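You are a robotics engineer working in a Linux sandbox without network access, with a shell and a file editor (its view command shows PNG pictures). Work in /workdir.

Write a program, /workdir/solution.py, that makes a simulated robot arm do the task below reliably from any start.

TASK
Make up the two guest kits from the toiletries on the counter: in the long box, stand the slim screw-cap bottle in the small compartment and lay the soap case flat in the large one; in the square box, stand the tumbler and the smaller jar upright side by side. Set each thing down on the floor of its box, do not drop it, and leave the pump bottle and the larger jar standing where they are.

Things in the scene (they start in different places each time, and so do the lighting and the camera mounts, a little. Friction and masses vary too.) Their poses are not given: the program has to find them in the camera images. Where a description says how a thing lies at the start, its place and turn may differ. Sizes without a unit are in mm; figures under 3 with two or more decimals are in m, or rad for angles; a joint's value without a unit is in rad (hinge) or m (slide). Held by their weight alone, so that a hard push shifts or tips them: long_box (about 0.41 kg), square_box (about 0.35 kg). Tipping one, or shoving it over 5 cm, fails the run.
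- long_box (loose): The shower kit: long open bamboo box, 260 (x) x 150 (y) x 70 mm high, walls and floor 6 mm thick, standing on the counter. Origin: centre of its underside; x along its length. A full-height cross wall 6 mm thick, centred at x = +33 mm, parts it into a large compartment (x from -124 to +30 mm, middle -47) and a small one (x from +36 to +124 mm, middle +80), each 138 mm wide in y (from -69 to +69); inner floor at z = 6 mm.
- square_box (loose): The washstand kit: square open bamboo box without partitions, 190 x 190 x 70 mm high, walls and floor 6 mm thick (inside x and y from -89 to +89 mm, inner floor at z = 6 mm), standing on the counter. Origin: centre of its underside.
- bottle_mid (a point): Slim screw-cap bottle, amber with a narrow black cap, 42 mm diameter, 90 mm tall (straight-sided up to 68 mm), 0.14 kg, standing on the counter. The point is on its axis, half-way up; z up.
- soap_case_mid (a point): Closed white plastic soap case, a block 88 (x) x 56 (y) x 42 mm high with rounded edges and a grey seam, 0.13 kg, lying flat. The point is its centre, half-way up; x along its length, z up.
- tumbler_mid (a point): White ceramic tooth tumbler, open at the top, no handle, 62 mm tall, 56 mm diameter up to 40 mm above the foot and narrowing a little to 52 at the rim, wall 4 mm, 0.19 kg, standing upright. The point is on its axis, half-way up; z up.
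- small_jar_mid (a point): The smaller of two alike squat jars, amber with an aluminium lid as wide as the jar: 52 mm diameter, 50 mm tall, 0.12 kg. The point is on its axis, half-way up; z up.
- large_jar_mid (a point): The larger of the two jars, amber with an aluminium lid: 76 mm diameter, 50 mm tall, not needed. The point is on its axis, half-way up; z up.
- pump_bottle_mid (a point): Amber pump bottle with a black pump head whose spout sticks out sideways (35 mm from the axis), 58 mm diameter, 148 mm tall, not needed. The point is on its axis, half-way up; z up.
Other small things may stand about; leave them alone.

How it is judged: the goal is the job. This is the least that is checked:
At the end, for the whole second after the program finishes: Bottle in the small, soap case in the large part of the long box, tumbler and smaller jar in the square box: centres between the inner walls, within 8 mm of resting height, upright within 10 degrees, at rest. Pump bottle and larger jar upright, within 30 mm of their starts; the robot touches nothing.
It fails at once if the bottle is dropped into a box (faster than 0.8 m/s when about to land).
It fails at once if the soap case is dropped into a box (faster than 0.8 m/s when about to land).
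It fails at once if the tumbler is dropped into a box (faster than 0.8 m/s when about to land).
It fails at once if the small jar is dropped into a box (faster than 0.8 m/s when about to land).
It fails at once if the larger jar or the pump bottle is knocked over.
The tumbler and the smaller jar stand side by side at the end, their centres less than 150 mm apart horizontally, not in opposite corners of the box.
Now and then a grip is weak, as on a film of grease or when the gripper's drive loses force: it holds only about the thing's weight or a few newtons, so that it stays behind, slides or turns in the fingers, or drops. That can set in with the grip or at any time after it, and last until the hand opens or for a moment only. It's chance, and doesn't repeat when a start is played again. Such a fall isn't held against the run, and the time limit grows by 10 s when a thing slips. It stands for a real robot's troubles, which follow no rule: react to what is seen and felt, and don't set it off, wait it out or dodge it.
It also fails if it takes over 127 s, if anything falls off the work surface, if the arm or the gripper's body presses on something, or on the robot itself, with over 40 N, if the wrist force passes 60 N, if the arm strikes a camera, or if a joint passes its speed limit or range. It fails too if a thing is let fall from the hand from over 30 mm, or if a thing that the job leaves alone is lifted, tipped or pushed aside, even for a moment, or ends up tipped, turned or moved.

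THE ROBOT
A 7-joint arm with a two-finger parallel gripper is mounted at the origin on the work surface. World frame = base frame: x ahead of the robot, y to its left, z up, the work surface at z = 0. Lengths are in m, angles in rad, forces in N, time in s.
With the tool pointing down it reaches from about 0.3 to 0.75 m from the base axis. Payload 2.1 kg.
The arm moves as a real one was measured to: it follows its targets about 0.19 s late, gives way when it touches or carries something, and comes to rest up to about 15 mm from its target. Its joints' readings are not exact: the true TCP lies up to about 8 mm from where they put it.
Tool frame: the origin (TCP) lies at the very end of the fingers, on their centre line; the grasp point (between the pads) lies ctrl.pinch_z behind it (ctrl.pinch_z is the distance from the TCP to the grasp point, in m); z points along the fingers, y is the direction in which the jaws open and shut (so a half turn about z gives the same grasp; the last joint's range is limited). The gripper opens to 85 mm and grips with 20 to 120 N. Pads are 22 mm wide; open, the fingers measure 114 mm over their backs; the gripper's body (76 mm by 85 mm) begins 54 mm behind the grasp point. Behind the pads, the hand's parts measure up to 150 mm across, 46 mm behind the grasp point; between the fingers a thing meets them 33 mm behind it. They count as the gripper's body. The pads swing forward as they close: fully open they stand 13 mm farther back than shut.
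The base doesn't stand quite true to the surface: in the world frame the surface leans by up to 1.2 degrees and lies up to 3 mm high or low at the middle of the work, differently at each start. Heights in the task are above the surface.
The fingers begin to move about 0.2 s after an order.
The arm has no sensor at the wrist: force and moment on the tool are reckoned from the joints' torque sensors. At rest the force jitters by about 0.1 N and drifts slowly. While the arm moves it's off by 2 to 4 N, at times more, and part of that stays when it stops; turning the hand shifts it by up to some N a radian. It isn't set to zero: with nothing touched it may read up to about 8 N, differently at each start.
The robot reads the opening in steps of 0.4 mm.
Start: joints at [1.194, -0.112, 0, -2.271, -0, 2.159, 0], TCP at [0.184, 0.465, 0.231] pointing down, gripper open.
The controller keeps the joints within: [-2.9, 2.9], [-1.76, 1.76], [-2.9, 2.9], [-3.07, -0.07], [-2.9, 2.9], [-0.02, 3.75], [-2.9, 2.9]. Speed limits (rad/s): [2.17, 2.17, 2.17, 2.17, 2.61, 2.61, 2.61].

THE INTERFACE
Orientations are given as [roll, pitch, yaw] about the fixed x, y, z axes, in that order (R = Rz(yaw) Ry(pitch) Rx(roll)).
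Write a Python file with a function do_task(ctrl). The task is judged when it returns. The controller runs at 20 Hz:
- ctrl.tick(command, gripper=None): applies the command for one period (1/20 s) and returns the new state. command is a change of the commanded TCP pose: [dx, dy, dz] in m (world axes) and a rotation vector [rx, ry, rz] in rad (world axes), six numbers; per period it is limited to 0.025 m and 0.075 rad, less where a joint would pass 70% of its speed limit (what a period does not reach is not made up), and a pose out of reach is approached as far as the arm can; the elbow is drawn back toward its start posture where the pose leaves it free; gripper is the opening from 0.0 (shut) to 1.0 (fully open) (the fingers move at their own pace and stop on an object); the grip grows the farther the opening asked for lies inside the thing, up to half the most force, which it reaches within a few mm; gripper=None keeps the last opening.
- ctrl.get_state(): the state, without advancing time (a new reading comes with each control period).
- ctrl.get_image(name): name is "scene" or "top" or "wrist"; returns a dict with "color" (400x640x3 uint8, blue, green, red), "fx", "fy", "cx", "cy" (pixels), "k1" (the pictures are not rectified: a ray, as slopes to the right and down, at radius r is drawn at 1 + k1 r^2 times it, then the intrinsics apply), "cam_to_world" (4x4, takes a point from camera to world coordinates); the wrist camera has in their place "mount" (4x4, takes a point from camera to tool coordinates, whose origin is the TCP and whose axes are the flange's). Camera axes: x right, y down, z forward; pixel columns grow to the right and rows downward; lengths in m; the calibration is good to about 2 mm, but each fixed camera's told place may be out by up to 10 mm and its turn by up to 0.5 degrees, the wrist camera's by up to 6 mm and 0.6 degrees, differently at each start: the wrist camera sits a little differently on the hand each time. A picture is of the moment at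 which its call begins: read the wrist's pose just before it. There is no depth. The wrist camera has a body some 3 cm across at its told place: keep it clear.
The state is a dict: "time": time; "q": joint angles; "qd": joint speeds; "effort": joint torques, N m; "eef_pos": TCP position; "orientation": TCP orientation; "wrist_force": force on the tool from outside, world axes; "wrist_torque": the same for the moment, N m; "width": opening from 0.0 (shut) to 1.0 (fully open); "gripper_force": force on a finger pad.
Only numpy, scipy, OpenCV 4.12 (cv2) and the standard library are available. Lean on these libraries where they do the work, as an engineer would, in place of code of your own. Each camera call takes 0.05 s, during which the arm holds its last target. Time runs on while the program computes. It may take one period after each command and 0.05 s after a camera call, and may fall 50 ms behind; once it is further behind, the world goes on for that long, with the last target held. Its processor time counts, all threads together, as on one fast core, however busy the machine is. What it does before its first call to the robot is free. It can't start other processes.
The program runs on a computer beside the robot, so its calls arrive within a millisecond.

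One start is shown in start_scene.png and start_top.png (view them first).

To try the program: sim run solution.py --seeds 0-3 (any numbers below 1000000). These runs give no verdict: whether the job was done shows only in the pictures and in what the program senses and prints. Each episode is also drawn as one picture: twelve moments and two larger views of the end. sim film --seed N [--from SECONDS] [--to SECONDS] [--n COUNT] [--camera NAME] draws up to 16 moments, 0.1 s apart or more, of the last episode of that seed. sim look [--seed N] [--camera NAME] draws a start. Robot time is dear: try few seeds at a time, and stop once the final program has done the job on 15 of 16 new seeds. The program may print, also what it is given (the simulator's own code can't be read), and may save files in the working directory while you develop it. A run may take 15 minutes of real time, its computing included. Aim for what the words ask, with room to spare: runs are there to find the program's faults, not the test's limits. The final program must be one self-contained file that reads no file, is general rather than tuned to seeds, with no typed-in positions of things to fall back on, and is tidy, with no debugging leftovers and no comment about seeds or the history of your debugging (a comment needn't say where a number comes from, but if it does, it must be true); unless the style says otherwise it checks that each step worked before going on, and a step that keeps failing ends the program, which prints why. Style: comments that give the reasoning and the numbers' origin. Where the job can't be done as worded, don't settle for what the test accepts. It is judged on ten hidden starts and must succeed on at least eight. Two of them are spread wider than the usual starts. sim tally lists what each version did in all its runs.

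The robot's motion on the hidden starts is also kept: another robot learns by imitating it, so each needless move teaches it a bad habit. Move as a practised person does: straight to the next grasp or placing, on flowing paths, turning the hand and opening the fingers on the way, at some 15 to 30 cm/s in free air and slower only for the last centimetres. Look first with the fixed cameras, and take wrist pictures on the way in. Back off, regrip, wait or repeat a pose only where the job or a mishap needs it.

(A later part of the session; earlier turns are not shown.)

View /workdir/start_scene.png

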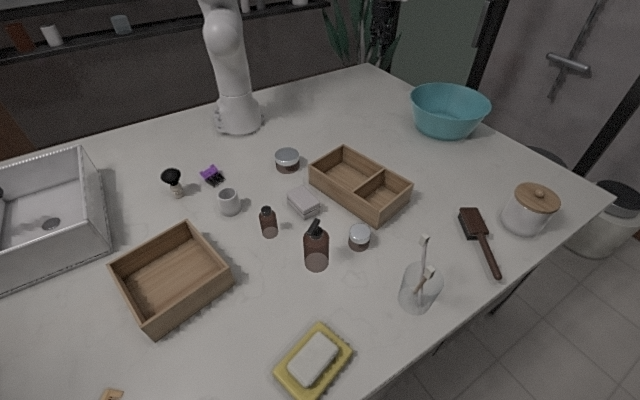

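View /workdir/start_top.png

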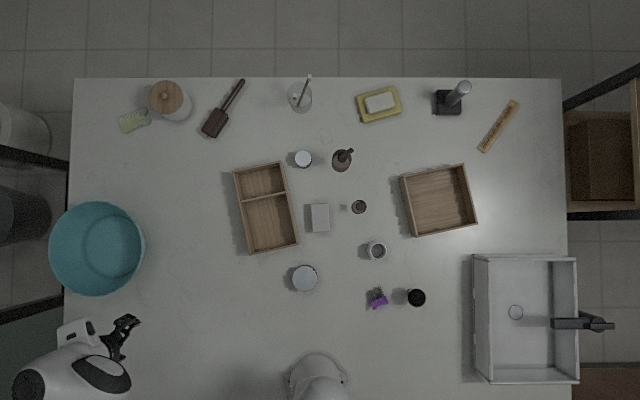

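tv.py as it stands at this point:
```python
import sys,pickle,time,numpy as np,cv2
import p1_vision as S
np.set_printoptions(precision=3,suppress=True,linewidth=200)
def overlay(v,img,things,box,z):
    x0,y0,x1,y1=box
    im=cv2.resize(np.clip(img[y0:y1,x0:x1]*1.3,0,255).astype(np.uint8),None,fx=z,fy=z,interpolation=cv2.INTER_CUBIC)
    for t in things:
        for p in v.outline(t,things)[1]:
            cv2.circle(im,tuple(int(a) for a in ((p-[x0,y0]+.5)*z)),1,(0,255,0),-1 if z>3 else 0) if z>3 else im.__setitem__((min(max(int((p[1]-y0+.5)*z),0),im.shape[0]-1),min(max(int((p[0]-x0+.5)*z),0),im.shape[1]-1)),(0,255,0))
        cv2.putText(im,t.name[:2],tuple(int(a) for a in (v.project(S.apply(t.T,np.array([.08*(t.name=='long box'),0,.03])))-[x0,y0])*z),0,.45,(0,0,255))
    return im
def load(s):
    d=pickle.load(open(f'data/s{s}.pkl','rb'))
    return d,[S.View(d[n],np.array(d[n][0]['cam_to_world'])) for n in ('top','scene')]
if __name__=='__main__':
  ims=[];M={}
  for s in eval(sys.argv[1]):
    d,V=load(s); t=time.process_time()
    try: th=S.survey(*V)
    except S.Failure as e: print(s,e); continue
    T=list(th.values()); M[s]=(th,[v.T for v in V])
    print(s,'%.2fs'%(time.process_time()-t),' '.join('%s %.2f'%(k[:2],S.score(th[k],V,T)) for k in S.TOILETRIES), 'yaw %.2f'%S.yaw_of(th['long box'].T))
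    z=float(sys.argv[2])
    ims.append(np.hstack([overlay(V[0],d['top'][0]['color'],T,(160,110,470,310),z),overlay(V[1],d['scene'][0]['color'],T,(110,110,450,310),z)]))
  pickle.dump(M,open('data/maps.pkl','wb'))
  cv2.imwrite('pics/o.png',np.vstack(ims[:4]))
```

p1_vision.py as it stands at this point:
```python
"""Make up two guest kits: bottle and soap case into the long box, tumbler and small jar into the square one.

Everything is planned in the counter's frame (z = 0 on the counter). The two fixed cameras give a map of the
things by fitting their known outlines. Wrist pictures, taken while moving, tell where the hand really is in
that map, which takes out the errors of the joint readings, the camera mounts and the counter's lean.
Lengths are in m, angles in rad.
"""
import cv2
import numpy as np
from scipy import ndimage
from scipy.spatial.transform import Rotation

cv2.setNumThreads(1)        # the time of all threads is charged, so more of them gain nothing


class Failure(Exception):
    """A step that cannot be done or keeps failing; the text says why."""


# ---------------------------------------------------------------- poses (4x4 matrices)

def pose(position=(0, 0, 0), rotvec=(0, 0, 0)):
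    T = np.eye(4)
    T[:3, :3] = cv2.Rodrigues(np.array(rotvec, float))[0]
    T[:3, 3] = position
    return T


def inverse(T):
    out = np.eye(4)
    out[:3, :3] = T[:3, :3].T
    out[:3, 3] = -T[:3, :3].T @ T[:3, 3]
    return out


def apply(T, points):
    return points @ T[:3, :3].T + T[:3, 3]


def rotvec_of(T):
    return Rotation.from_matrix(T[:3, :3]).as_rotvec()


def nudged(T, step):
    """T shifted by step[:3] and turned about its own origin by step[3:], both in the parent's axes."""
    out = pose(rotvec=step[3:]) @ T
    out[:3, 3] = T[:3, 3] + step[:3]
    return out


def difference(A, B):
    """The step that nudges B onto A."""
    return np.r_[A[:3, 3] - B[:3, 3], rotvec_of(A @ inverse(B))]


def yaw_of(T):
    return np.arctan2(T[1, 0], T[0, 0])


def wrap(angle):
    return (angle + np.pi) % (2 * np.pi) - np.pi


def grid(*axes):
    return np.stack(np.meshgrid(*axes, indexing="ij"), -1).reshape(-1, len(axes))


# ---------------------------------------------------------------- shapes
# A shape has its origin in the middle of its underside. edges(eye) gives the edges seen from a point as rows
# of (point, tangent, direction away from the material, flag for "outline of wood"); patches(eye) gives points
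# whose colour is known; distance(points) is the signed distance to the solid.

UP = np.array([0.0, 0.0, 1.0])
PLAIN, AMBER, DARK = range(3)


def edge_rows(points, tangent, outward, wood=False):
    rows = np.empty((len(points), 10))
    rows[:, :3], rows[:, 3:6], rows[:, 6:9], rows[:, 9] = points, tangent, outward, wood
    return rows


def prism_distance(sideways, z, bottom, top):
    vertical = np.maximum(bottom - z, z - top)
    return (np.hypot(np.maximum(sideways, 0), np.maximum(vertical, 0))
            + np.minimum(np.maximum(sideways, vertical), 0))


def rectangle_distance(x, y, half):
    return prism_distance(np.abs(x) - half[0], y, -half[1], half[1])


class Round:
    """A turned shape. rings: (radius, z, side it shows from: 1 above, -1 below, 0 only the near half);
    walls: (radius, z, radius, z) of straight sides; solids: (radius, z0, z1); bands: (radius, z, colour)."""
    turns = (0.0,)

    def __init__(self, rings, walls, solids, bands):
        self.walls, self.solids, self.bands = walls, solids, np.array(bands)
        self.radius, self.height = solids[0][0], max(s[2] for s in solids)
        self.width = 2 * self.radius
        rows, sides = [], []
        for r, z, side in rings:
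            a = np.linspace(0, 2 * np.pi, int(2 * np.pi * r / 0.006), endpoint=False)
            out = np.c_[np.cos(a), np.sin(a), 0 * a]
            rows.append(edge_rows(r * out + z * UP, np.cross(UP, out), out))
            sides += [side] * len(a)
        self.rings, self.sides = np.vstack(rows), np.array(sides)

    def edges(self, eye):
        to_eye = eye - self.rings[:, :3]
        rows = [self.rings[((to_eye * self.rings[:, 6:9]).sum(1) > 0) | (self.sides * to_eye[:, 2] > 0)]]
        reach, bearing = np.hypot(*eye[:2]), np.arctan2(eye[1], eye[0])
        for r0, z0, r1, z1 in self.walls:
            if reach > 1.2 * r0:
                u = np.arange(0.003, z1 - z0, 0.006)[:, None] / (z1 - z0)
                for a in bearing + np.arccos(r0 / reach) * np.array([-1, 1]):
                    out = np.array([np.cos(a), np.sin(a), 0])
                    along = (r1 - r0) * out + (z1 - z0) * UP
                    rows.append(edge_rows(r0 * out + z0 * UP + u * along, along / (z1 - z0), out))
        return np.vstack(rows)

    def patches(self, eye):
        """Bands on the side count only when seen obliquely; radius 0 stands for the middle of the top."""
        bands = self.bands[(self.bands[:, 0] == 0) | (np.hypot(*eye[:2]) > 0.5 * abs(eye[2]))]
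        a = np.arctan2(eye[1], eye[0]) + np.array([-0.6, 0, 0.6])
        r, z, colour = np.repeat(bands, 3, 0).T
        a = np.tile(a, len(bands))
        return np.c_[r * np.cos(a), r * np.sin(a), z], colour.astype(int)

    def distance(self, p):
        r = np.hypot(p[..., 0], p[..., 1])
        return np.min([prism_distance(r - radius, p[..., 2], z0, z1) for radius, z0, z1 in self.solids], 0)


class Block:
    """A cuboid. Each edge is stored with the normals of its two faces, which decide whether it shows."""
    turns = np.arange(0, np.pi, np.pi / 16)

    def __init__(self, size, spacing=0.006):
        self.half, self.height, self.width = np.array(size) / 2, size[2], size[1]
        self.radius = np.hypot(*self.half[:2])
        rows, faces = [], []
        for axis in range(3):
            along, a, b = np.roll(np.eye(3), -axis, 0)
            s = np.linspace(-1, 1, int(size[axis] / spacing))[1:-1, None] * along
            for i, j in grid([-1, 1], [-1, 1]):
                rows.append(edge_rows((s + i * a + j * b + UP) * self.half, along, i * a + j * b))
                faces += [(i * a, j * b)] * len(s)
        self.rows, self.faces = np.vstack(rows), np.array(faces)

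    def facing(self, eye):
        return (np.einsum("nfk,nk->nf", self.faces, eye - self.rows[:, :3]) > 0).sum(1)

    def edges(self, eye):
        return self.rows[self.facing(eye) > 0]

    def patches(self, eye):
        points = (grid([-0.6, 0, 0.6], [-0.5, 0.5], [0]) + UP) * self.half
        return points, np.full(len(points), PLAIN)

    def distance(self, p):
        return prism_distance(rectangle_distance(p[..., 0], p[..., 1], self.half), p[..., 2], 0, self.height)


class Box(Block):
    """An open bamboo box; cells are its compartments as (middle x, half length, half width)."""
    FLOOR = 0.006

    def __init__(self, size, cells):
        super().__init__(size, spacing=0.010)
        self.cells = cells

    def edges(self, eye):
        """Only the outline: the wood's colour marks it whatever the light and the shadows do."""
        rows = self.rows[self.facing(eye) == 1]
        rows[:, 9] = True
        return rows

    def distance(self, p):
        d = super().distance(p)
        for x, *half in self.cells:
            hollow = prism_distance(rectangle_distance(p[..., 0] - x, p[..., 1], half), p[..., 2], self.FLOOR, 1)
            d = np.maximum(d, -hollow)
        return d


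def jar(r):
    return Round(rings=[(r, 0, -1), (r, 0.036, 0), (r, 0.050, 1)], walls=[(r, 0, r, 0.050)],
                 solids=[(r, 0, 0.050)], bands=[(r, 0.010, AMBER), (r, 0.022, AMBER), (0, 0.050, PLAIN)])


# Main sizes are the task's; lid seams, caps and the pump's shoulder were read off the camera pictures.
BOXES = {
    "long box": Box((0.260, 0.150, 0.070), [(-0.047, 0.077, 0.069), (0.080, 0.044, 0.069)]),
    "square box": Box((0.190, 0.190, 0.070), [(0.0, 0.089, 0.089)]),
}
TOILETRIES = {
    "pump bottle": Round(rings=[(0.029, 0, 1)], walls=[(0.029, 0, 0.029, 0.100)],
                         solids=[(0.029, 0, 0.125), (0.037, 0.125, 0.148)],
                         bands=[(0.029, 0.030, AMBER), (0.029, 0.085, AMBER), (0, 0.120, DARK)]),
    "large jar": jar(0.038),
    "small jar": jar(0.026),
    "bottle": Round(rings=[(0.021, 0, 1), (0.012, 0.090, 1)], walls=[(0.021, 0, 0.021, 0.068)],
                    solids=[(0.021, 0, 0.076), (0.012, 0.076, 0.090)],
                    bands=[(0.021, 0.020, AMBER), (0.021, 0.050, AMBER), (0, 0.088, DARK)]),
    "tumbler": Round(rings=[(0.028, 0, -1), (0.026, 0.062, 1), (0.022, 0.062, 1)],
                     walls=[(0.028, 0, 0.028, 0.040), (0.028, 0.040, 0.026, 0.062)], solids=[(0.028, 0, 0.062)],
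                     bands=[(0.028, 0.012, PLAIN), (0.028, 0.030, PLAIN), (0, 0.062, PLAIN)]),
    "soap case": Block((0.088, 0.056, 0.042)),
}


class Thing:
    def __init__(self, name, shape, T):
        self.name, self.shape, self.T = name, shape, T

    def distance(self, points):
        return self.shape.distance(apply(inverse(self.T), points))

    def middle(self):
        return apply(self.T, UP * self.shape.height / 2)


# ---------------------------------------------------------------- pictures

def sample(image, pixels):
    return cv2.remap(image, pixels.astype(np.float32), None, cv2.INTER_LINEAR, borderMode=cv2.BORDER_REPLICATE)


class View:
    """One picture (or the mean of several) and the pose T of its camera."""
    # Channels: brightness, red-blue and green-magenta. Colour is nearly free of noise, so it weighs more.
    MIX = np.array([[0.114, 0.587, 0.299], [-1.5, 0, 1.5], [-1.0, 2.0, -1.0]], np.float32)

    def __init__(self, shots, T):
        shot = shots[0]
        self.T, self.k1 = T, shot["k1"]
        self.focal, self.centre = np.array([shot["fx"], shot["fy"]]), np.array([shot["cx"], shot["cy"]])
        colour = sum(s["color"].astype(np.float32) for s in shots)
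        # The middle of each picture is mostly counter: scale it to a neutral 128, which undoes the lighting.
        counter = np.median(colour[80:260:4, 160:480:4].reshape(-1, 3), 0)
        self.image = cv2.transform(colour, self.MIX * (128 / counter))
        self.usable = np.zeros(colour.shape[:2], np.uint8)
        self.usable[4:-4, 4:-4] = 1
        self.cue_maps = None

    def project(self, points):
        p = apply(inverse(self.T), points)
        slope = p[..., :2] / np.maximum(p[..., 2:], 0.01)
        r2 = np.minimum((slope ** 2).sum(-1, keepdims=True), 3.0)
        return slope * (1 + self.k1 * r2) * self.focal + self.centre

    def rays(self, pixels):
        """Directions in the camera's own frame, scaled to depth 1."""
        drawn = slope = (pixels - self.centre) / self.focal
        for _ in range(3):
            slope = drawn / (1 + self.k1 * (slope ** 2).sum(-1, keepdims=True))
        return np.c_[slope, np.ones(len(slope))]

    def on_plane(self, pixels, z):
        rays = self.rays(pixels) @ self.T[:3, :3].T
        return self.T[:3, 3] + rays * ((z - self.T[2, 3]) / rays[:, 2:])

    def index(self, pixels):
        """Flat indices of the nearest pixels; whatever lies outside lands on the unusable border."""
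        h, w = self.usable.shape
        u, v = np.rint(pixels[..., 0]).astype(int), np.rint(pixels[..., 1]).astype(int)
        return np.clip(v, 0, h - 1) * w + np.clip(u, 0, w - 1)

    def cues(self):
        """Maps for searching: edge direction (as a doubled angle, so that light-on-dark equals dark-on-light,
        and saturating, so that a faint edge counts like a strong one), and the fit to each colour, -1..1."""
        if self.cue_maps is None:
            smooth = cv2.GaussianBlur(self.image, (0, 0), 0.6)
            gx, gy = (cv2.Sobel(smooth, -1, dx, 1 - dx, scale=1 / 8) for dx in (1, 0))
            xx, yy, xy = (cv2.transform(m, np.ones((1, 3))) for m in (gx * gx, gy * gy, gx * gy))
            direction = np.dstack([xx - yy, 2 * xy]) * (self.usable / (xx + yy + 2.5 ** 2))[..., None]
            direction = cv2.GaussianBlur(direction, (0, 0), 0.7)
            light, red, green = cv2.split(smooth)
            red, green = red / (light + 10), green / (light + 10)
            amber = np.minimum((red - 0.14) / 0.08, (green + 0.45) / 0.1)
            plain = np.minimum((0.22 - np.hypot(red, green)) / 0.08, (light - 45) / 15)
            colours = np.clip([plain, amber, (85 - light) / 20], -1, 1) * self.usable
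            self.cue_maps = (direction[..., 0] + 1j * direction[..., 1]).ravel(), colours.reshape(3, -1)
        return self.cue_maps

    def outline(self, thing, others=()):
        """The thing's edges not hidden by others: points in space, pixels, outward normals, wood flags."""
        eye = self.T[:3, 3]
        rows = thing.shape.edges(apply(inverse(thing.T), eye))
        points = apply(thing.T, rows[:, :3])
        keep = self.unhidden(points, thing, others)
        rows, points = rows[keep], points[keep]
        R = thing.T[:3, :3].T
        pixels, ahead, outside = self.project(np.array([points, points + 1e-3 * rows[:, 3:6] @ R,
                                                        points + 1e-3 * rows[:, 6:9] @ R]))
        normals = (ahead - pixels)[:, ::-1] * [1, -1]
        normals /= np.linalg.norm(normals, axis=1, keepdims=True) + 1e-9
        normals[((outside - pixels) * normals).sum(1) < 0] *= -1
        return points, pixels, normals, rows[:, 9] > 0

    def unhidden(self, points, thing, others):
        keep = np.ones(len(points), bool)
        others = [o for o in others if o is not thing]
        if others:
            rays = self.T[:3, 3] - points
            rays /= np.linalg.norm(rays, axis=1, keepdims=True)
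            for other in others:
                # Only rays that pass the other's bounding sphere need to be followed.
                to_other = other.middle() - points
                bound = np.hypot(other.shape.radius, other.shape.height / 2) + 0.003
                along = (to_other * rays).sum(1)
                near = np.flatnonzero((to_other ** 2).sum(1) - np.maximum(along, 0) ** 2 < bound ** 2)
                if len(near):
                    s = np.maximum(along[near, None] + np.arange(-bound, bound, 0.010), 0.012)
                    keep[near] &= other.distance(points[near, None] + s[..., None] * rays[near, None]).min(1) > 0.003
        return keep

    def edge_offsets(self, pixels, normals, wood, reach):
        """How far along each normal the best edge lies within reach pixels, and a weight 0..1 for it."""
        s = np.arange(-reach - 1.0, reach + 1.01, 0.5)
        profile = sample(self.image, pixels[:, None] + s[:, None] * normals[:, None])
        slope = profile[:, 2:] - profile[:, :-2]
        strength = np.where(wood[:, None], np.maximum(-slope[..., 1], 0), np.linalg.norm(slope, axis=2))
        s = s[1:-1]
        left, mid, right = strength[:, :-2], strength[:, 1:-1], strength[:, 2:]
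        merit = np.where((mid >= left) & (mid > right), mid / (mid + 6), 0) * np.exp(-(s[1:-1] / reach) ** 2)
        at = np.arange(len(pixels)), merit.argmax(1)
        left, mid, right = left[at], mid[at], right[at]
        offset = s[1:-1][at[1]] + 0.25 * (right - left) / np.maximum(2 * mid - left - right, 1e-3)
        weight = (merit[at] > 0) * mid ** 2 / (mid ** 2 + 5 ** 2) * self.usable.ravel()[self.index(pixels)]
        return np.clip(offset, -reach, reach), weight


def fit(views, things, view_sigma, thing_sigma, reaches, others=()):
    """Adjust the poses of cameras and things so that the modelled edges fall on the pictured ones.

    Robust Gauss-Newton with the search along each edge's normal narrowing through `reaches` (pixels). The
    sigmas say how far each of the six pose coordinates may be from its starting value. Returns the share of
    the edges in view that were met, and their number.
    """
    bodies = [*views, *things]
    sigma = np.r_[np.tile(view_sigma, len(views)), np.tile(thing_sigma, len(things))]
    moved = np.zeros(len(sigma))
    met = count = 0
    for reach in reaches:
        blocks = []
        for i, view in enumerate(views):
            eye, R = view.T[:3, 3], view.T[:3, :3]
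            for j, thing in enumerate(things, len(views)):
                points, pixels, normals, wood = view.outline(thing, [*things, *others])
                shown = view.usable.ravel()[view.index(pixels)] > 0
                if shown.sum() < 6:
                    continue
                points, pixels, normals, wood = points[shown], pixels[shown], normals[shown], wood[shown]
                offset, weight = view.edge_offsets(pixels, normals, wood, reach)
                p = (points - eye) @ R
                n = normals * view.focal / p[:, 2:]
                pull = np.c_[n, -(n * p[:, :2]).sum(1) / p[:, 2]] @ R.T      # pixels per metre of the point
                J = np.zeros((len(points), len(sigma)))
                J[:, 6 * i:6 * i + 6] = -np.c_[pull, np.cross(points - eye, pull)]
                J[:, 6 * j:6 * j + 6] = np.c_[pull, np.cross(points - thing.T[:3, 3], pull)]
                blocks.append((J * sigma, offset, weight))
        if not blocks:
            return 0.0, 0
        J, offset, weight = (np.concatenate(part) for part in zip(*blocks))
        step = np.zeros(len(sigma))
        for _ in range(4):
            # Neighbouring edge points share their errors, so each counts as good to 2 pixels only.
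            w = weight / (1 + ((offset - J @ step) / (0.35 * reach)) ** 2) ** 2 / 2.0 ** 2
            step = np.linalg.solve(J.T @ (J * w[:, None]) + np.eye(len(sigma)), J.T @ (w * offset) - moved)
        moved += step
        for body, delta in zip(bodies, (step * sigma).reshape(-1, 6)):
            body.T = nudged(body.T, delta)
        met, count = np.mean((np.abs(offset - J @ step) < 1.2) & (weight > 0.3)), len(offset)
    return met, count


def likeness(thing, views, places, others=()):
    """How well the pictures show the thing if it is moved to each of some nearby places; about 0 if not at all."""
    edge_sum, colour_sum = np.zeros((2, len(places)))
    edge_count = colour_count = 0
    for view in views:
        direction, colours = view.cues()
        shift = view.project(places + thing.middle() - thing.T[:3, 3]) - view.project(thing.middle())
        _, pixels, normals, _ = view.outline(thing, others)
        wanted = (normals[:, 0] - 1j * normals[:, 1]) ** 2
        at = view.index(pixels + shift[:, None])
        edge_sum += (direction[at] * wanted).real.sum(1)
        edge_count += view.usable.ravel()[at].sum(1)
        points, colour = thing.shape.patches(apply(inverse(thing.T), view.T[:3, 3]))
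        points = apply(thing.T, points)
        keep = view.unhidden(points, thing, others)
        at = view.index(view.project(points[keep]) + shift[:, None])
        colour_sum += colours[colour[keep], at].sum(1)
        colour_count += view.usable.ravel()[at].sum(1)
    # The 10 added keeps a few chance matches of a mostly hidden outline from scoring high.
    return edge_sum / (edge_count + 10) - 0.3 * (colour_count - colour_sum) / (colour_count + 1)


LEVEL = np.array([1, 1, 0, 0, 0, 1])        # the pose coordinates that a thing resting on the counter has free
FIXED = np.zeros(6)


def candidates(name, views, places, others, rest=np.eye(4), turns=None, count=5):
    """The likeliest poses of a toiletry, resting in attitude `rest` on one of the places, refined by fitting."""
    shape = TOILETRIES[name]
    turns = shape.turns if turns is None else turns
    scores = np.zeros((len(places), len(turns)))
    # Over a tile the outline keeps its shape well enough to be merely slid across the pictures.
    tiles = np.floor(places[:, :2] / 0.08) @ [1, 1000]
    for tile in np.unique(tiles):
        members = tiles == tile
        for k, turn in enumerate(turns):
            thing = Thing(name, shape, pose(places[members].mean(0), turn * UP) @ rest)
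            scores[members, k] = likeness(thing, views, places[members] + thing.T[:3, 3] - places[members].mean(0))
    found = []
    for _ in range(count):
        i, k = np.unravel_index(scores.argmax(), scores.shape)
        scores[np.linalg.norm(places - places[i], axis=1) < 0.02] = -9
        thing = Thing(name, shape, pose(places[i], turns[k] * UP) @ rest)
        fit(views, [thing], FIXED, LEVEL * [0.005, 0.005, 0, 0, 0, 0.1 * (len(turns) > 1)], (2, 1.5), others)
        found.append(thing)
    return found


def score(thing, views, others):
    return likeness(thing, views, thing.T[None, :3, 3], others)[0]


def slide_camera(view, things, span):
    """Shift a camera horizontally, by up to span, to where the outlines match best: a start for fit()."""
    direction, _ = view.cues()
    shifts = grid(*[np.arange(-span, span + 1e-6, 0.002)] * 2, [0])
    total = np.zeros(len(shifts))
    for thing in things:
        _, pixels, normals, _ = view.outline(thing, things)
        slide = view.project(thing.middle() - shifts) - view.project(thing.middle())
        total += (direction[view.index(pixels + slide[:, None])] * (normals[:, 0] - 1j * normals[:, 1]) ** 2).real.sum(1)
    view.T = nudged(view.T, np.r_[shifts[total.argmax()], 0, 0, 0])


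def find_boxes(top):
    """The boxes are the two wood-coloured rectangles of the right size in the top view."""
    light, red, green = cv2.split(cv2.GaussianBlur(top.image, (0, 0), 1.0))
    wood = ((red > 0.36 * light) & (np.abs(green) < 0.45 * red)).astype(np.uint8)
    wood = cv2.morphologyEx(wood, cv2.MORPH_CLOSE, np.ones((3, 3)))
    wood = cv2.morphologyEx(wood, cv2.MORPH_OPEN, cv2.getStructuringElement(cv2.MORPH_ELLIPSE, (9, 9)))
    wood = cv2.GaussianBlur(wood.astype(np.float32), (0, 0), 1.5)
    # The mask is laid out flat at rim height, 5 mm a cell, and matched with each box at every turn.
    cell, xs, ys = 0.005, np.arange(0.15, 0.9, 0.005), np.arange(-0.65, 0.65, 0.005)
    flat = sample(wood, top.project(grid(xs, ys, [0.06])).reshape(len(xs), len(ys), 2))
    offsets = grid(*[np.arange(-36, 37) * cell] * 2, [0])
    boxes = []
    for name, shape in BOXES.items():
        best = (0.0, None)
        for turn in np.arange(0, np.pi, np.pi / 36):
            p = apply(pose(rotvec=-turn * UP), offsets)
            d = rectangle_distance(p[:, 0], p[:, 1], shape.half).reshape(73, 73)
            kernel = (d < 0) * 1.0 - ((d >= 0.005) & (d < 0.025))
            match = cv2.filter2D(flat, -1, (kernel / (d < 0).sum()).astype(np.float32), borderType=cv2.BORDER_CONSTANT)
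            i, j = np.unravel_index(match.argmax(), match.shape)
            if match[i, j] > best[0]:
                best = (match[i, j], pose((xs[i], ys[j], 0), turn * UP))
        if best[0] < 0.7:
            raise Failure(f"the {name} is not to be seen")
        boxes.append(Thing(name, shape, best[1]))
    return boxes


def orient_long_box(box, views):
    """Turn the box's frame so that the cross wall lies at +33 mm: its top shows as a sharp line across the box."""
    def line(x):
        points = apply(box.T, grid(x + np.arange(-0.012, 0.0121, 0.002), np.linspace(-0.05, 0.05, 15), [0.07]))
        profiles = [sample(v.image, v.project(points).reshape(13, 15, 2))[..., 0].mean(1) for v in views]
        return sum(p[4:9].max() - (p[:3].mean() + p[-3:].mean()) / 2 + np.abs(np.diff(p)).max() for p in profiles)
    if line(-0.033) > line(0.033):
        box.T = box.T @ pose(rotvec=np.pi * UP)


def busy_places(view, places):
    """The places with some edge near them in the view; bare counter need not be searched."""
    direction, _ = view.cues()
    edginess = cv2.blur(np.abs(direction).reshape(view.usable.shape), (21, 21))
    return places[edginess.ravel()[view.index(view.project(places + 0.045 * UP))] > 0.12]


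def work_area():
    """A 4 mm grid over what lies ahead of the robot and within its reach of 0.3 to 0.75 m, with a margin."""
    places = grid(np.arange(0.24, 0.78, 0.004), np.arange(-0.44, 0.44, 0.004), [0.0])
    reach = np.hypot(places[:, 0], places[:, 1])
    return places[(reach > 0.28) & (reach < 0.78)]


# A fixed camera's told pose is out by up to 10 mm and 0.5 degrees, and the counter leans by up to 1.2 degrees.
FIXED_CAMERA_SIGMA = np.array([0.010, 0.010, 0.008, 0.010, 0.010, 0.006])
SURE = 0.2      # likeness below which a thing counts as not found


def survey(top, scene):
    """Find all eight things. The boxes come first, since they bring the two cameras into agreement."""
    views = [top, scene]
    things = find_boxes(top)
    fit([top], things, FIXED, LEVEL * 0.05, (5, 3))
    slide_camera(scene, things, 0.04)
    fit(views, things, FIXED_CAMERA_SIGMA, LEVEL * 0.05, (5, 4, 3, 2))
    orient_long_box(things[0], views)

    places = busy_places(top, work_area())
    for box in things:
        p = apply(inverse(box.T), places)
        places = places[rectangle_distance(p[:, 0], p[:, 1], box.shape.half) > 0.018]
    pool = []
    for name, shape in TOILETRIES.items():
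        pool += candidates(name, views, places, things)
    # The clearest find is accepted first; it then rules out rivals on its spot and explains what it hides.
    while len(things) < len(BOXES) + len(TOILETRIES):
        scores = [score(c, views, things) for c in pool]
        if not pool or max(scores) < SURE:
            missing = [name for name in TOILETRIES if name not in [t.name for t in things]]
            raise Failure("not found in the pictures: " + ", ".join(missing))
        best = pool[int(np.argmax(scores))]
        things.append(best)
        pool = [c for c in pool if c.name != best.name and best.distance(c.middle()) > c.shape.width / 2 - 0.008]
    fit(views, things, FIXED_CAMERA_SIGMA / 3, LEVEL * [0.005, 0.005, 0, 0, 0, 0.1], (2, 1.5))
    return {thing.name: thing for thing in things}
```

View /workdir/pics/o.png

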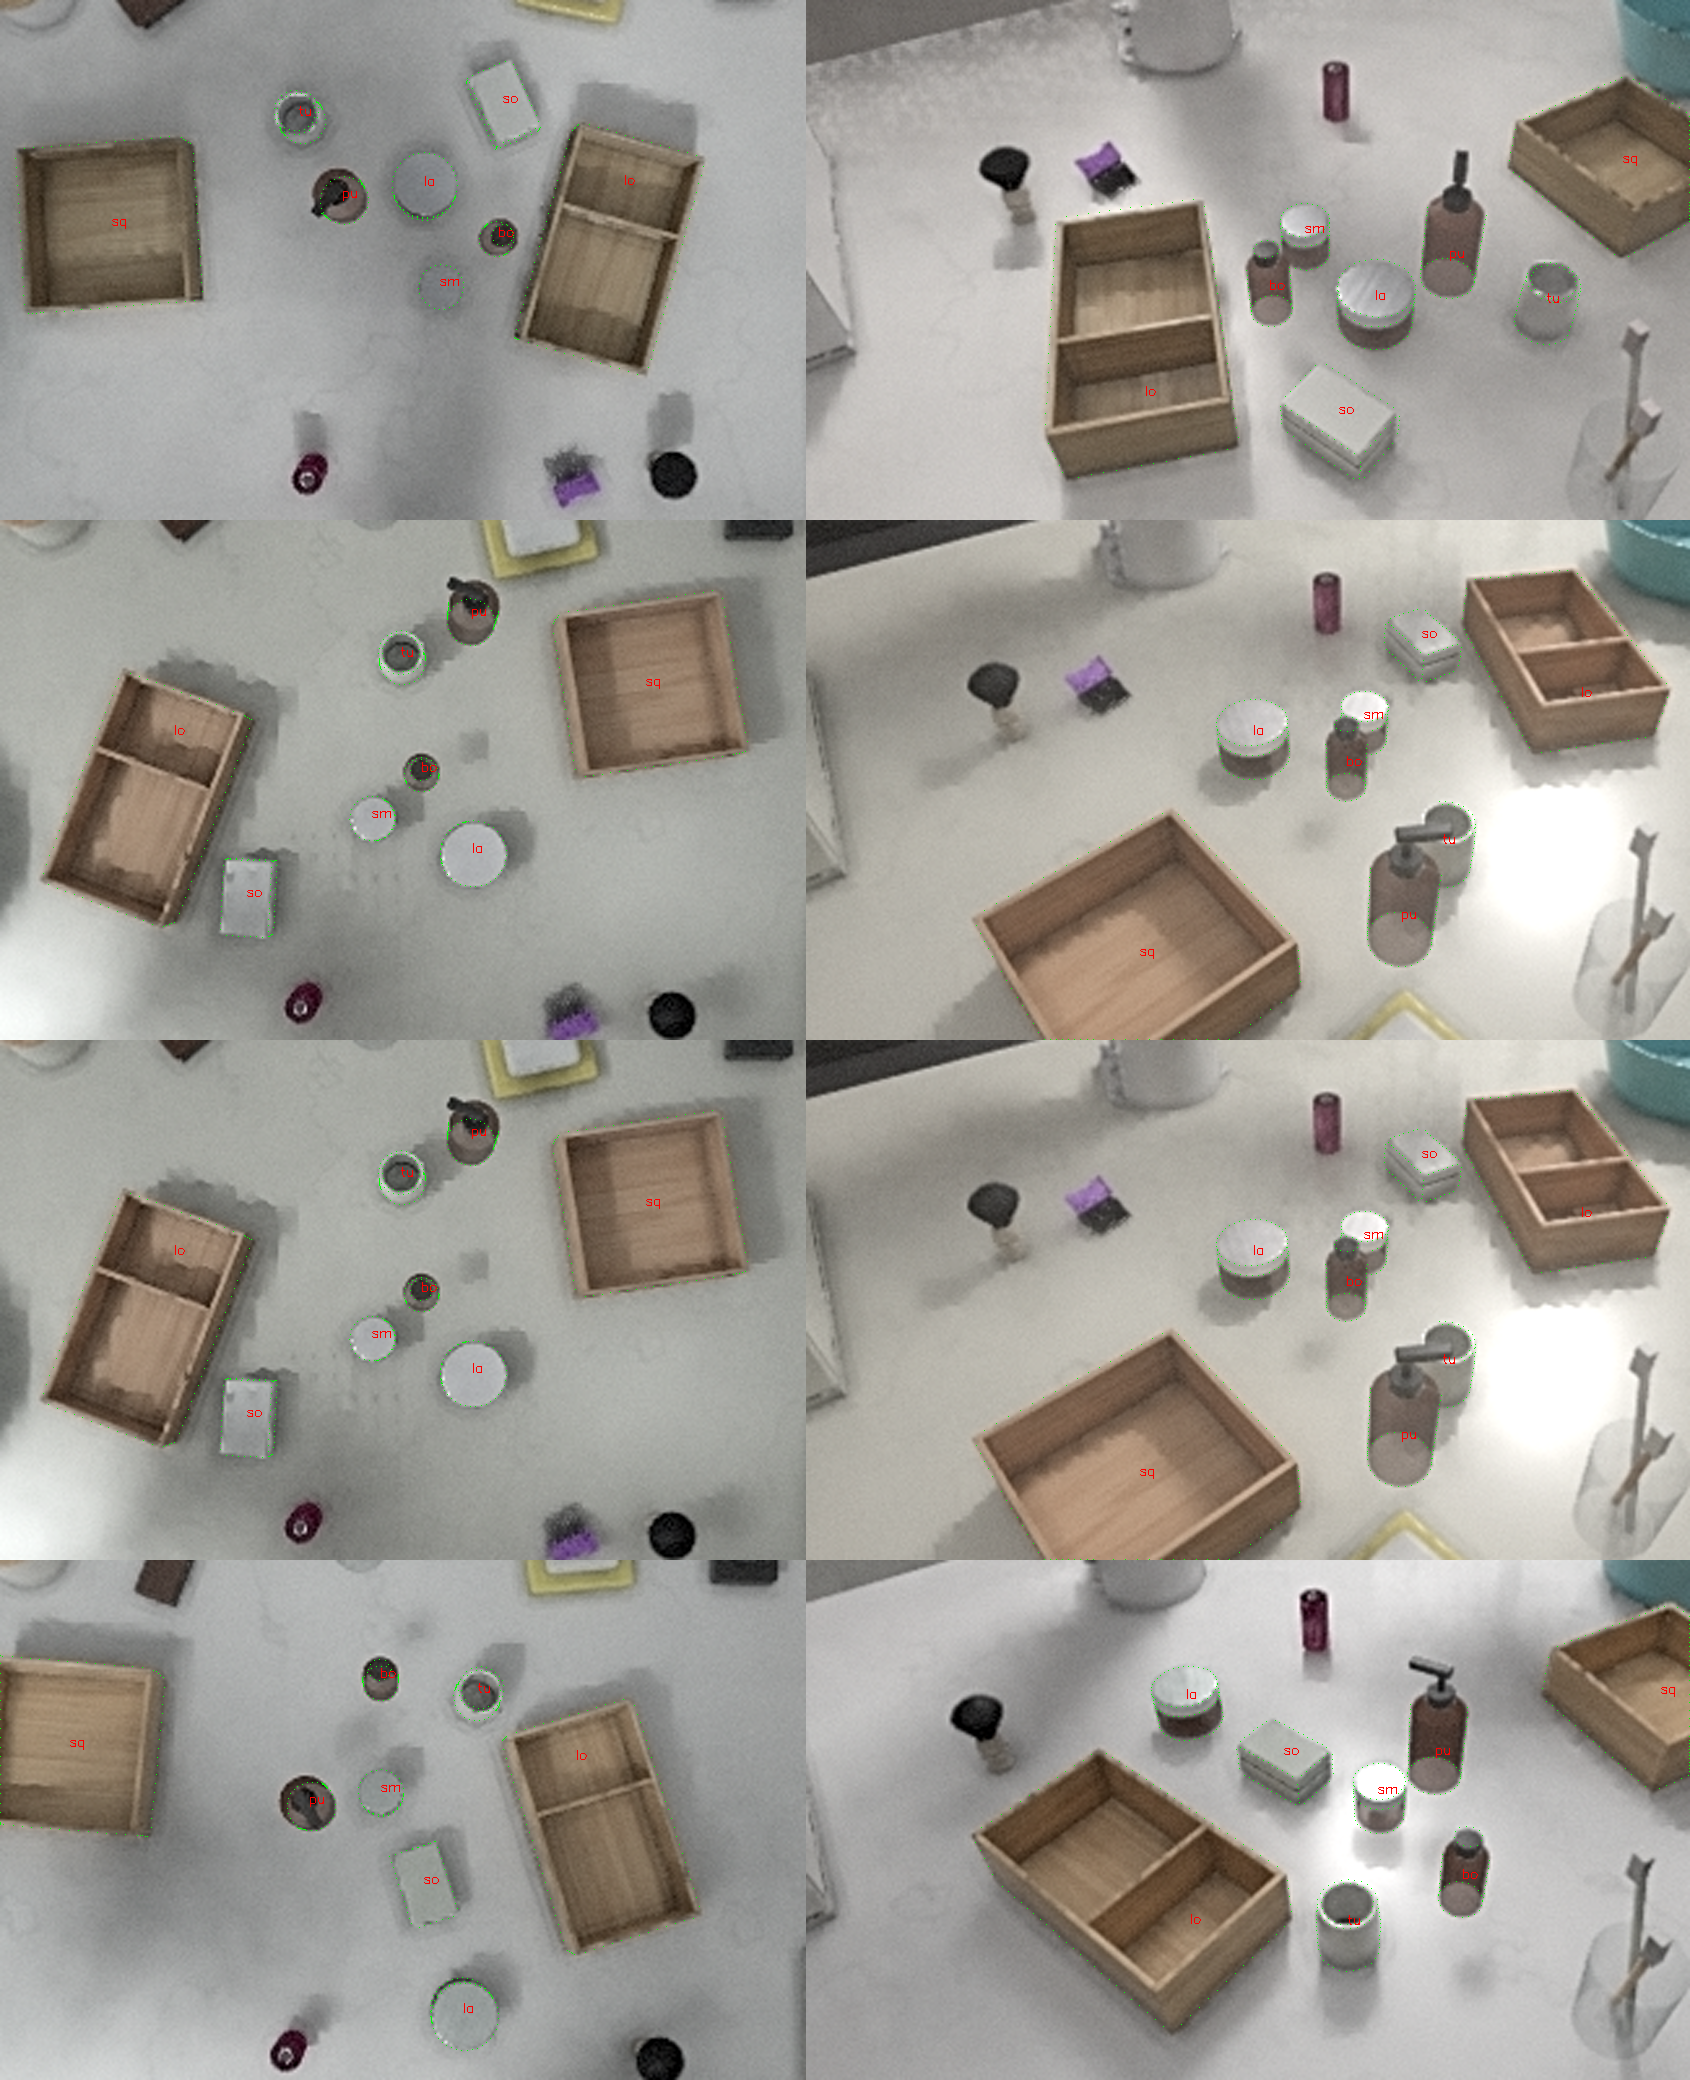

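```bash
cd /workdir; sed -i 's/red > 0.36 \* light) & (np.abs(green) < 0.45 \* red)/red > 0.28 * light) \& (np.abs(green) < 0.6 * red)/' p1_vision.py; OMP_NUM_THREADS=1 python3 tv.py "[10,23,6,20]+list(range(24))" 2.6; cat > st.py <<'E'
from tv import *
M=pickle.load(open('data/maps.pkl','rb'))
for s,(th,Ts) in sorted(M.items()):
    d,V=load(s); out=[]
    for v,T in zip(V,Ts): v.T=T
    def col(v,p):
        c=S.sample(cv2.GaussianBlur(v.image,(0,0),.6),v.project(p)[None])[0]; return np.median(np.c_[c[:,0],c[:,1]/(c[:,0]+10),c[:,2]/(c[:,0]+10)],0)
    f=lambda c:'%3.0f %5.2f %5.2f|'%tuple(c)
    o=f(col(V[0],S.apply(th['square box'].T,S.grid([-.05,0,.05],[-.05,0,.05],[0.]))))
    for n,k in (('bottle',1),('bottle',2),('small jar',1),('small jar',0),('soap case',0),('tumbler',0)):
        t=th[n]; p,c=t.shape.patches(S.apply(S.inverse(t.T),V[1].T[:3,3])); o+=f(col(V[1],S.apply(t.T,p[c==k])))
    t=th['bottle'];o+=f(col(V[0],S.apply(t.T,np.array([[0,0,.088]]))))
    print('%2d'%s,o)
E
python3 st.py
```

View /workdir/pics/o.png

```text
10 2.67s pu 0.59 la 0.42 sm 0.38 bo 0.24 tu 0.65 so 0.61 yaw -0.25
23 not found in the pictures: small jar
6 2.16s pu 0.66 la 0.48 sm 0.47 bo 0.58 tu 0.51 so 0.49 yaw -0.09
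20 2.26s pu 0.72 la 0.57 sm 0.57 bo 0.62 tu 0.36 so 0.56 yaw 0.02
0 2.43s pu 0.54 la 0.49 sm 0.53 bo 0.44 tu 0.64 so 0.47 yaw -0.34
1 2.75s pu 0.67 la 0.57 sm 0.39 bo 0.57 tu 0.60 so 0.52 yaw 0.31
2 2.63s pu 0.65 la 0.59 sm 0.56 bo 0.63 tu 0.56 so 0.67 yaw -0.28
3 2.43s pu 0.68 la 0.59 sm 0.33 bo 0.57 tu 0.51 so 0.51 yaw 0.06
4 2.61s pu 0.61 la 0.53 sm 0.46 bo 0.56 tu 0.55 so 0.64 yaw -0.30
5 2.68s pu 0.60 la 0.48 sm 0.48 bo 0.54 tu 0.61 so 0.62 yaw -0.15
6 2.90s pu 0.66 la 0.48 sm 0.47 bo 0.58 tu 0.51 so 0.49 yaw -0.09
7 2.95s pu 0.71 la 0.53 sm 0.40 bo 0.59 tu 0.53 so 0.52 yaw -0.20
8 2.40s pu 0.65 la 0.47 sm 0.34 bo 0.55 tu 0.57 so 0.54 yaw 0.19
9 2.56s pu 0.63 la 0.60 sm 0.58 bo 0.60 tu 0.58 so 0.60 yaw 0.19
10 2.44s pu 0.59 la 0.42 sm 0.38 bo 0.24 tu 0.65 so 0.61 yaw -0.25
11 2.09s pu 0.70 la 0.58 sm 0.43 bo 0.68 tu 0.60 so 0.54 yaw -0.32
12 2.63s pu 0.76 la 0.63 sm 0.50 bo 0.57 tu 0.51 so 0.50 yaw -0.23
13 2.39s pu 0.62 la 0.48 sm 0.38 bo 0.56 tu 0.44 so 0.58 yaw -0.17
14 2.36s pu 0.72 la 0.55 sm 0.40 bo 0.58 tu 0.64 so 0.60 yaw 0.26
15 2.04s pu 0.63 la 0.57 sm 0.46 bo 0.63 tu 0.57 so 0.41 yaw -0.32
16 2.18s pu 0.71 la 0.50 sm 0.54 bo 0.60 tu 0.54 so 0.49 yaw -0.11
17 4.05s pu 0.61 la 0.59 sm 0.46 bo 0.58 tu 0.58 so 0.54 yaw -0.09
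18 3.66s pu 0.59 la 0.51 sm 0.41 bo 0.50 tu 0.45 so 0.52 yaw -0.30
19 2.20s pu 0.64 la 0.64 sm 0.49 bo 0.61 tu 0.61 so 0.57 yaw -0.30
20 2.18s pu 0.72 la 0.57 sm 0.57 bo 0.62 tu 0.36 so 0.56 yaw 0.02
21 2.16s pu 0.74 la 0.60 sm 0.55 bo 0.68 tu 0.51 so 0.58 yaw -0.29
22 2.38s pu 0.58 la 0.47 sm 0.39 bo 0.58 tu 0.59 so 0.55 yaw 0.11
23 not found in the pictures: small jar
 0 102  0.44 -0.05| 78  0.14 -0.05| 72 -0.04 -0.03| 66  0.14 -0.05|172 -0.08 -0.04|109 -0.03 -0.01| 94  0.01  0.00| 45 -0.03 -0.04|
 1 114  0.45  0.03| 82  0.19 -0.05| 83 -0.03  0.01| 89  0.13 -0.03|256 -0.05  0.01|125 -0.00  0.06| 81  0.02  0.04| 46  0.02 -0.00|
 2 107  0.46  0.03| 70  0.18 -0.06| 47 -0.10  0.03| 53  0.21 -0.07| 98 -0.16  0.04|160 -0.11  0.04| 92 -0.06  0.02| 38 -0.02  0.02|
 3 120  0.39  0.03| 86  0.16 -0.05| 38 -0.00 -0.01| 72  0.14 -0.05|108 -0.04  0.01|129  0.02  0.04| 90  0.05  0.01| 36  0.02  0.01|
 4 121  0.38 -0.01| 94  0.14 -0.06| 68 -0.04 -0.03| 78  0.12 -0.05|206 -0.10 -0.08|136 -0.07 -0.04|101 -0.02 -0.01| 44 -0.04 -0.02|
 5 133  0.31  0.03| 79  0.15 -0.05| 51 -0.05  0.00| 65  0.09 -0.04|150 -0.14  0.01|162 -0.08 -0.00| 87 -0.04  0.01| 45 -0.01 -0.01|
 6 120  0.35  0.00| 67  0.23 -0.07| 47  0.02 -0.01| 67  0.15 -0.05|189 -0.06 -0.01|120 -0.01 -0.01| 85  0.04 -0.01| 50  0.01 -0.00|
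 7 108  0.45  0.01| 79  0.22 -0.06| 49 -0.00  0.01| 80  0.14 -0.05|112 -0.09  0.01|156 -0.04  0.02|111  0.01  0.05| 38  0.01 -0.01|
 8 116  0.40  0.01| 79  0.18 -0.06| 52 -0.00 -0.01| 89  0.11 -0.03|113 -0.14  0.05|144 -0.04  0.05|101 -0.05  0.01| 40  0.01  0.00|
 9 114  0.41 -0.01| 76  0.23 -0.07| 75 -0.05 -0.00| 62  0.26 -0.06|116 -0.07 -0.02|153 -0.04 -0.01| 92 -0.02  0.00| 43 -0.01 -0.01|
10 106  0.43  0.00| 86  0.09 -0.04|114 -0.05 -0.01|101  0.04 -0.03|251 -0.08 -0.01|191 -0.05 -0.01| 98 -0.03  0.01| 60  0.01 -0.01|
11 125  0.42  0.01| 69  0.28 -0.13| 44 -0.06 -0.03| 63  0.18 -0.09|123 -0.13 -0.01|144 -0.08  0.01| 97 -0.05 -0.02| 47 -0.02  0.00|
12  95  0.46  0.00| 77  0.24 -0.07| 51  0.14 -0.01| 66  0.27 -0.08|138 -0.03  0.01|141 -0.01  0.02|102  0.02  0.00| 46  0.02 -0.03|
13 118  0.38 -0.01| 78  0.14 -0.03| 48 -0.08  0.02| 56  0.12 -0.01|115 -0.15  0.02|156 -0.10  0.01| 90 -0.05  0.02| 55  0.01 -0.01|
14 100  0.43  0.04| 82  0.21 -0.06| 58  0.02  0.00| 87  0.14 -0.04|102 -0.07  0.02|169 -0.02  0.04|139 -0.02  0.03| 44  0.04  0.00|
15 105  0.35 -0.01| 79  0.21 -0.06| 38 -0.00 -0.02| 89  0.11 -0.03|139 -0.03 -0.06|104  0.02 -0.05|117  0.02 -0.03| 59 -0.00 -0.01|
16 100  0.45  0.03| 82  0.20 -0.06| 43 -0.01  0.01| 62  0.21 -0.07|107 -0.05 -0.01|146 -0.02  0.01|104  0.03  0.03| 44  0.04 -0.02|
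17 111  0.35  0.03| 77  0.20 -0.06| 51 -0.07  0.02| 69  0.11 -0.04|168 -0.19  0.03|162 -0.08  0.06| 91 -0.06  0.02| 59  0.00 -0.00|
18  95  0.40  0.05| 85  0.20 -0.06| 94 -0.02  0.00| 70  0.16 -0.05|157 -0.08 -0.00|158 -0.01  0.03| 89 -0.00  0.01| 42  0.04 -0.02|
19  96  0.38 -0.01| 81  0.22 -0.06| 41 -0.05  0.00| 82  0.14 -0.03|129 -0.15  0.00|143 -0.08  0.02|104 -0.01  0.04| 53 -0.01 -0.01|
20  97  0.45  0.03| 80  0.19 -0.06| 44 -0.03  0.01| 50  0.26 -0.07|136 -0.04  0.03|148 -0.04  0.02| 63  0.01 -0.00| 41  0.02 -0.00|
21 101  0.38  0.01| 61  0.33 -0.09| 41 -0.02 -0.01| 61  0.26 -0.07| 89 -0.06 -0.00|141 -0.08  0.03|101  0.01  0.02| 59  0.01 -0.00|
22 119  0.39  0.03| 79  0.15 -0.05| 63  0.02 -0.01| 79  0.12 -0.04|110 -0.09  0.02|162 -0.03  0.00|108  0.02  0.02| 49 -0.01 -0.00|
```

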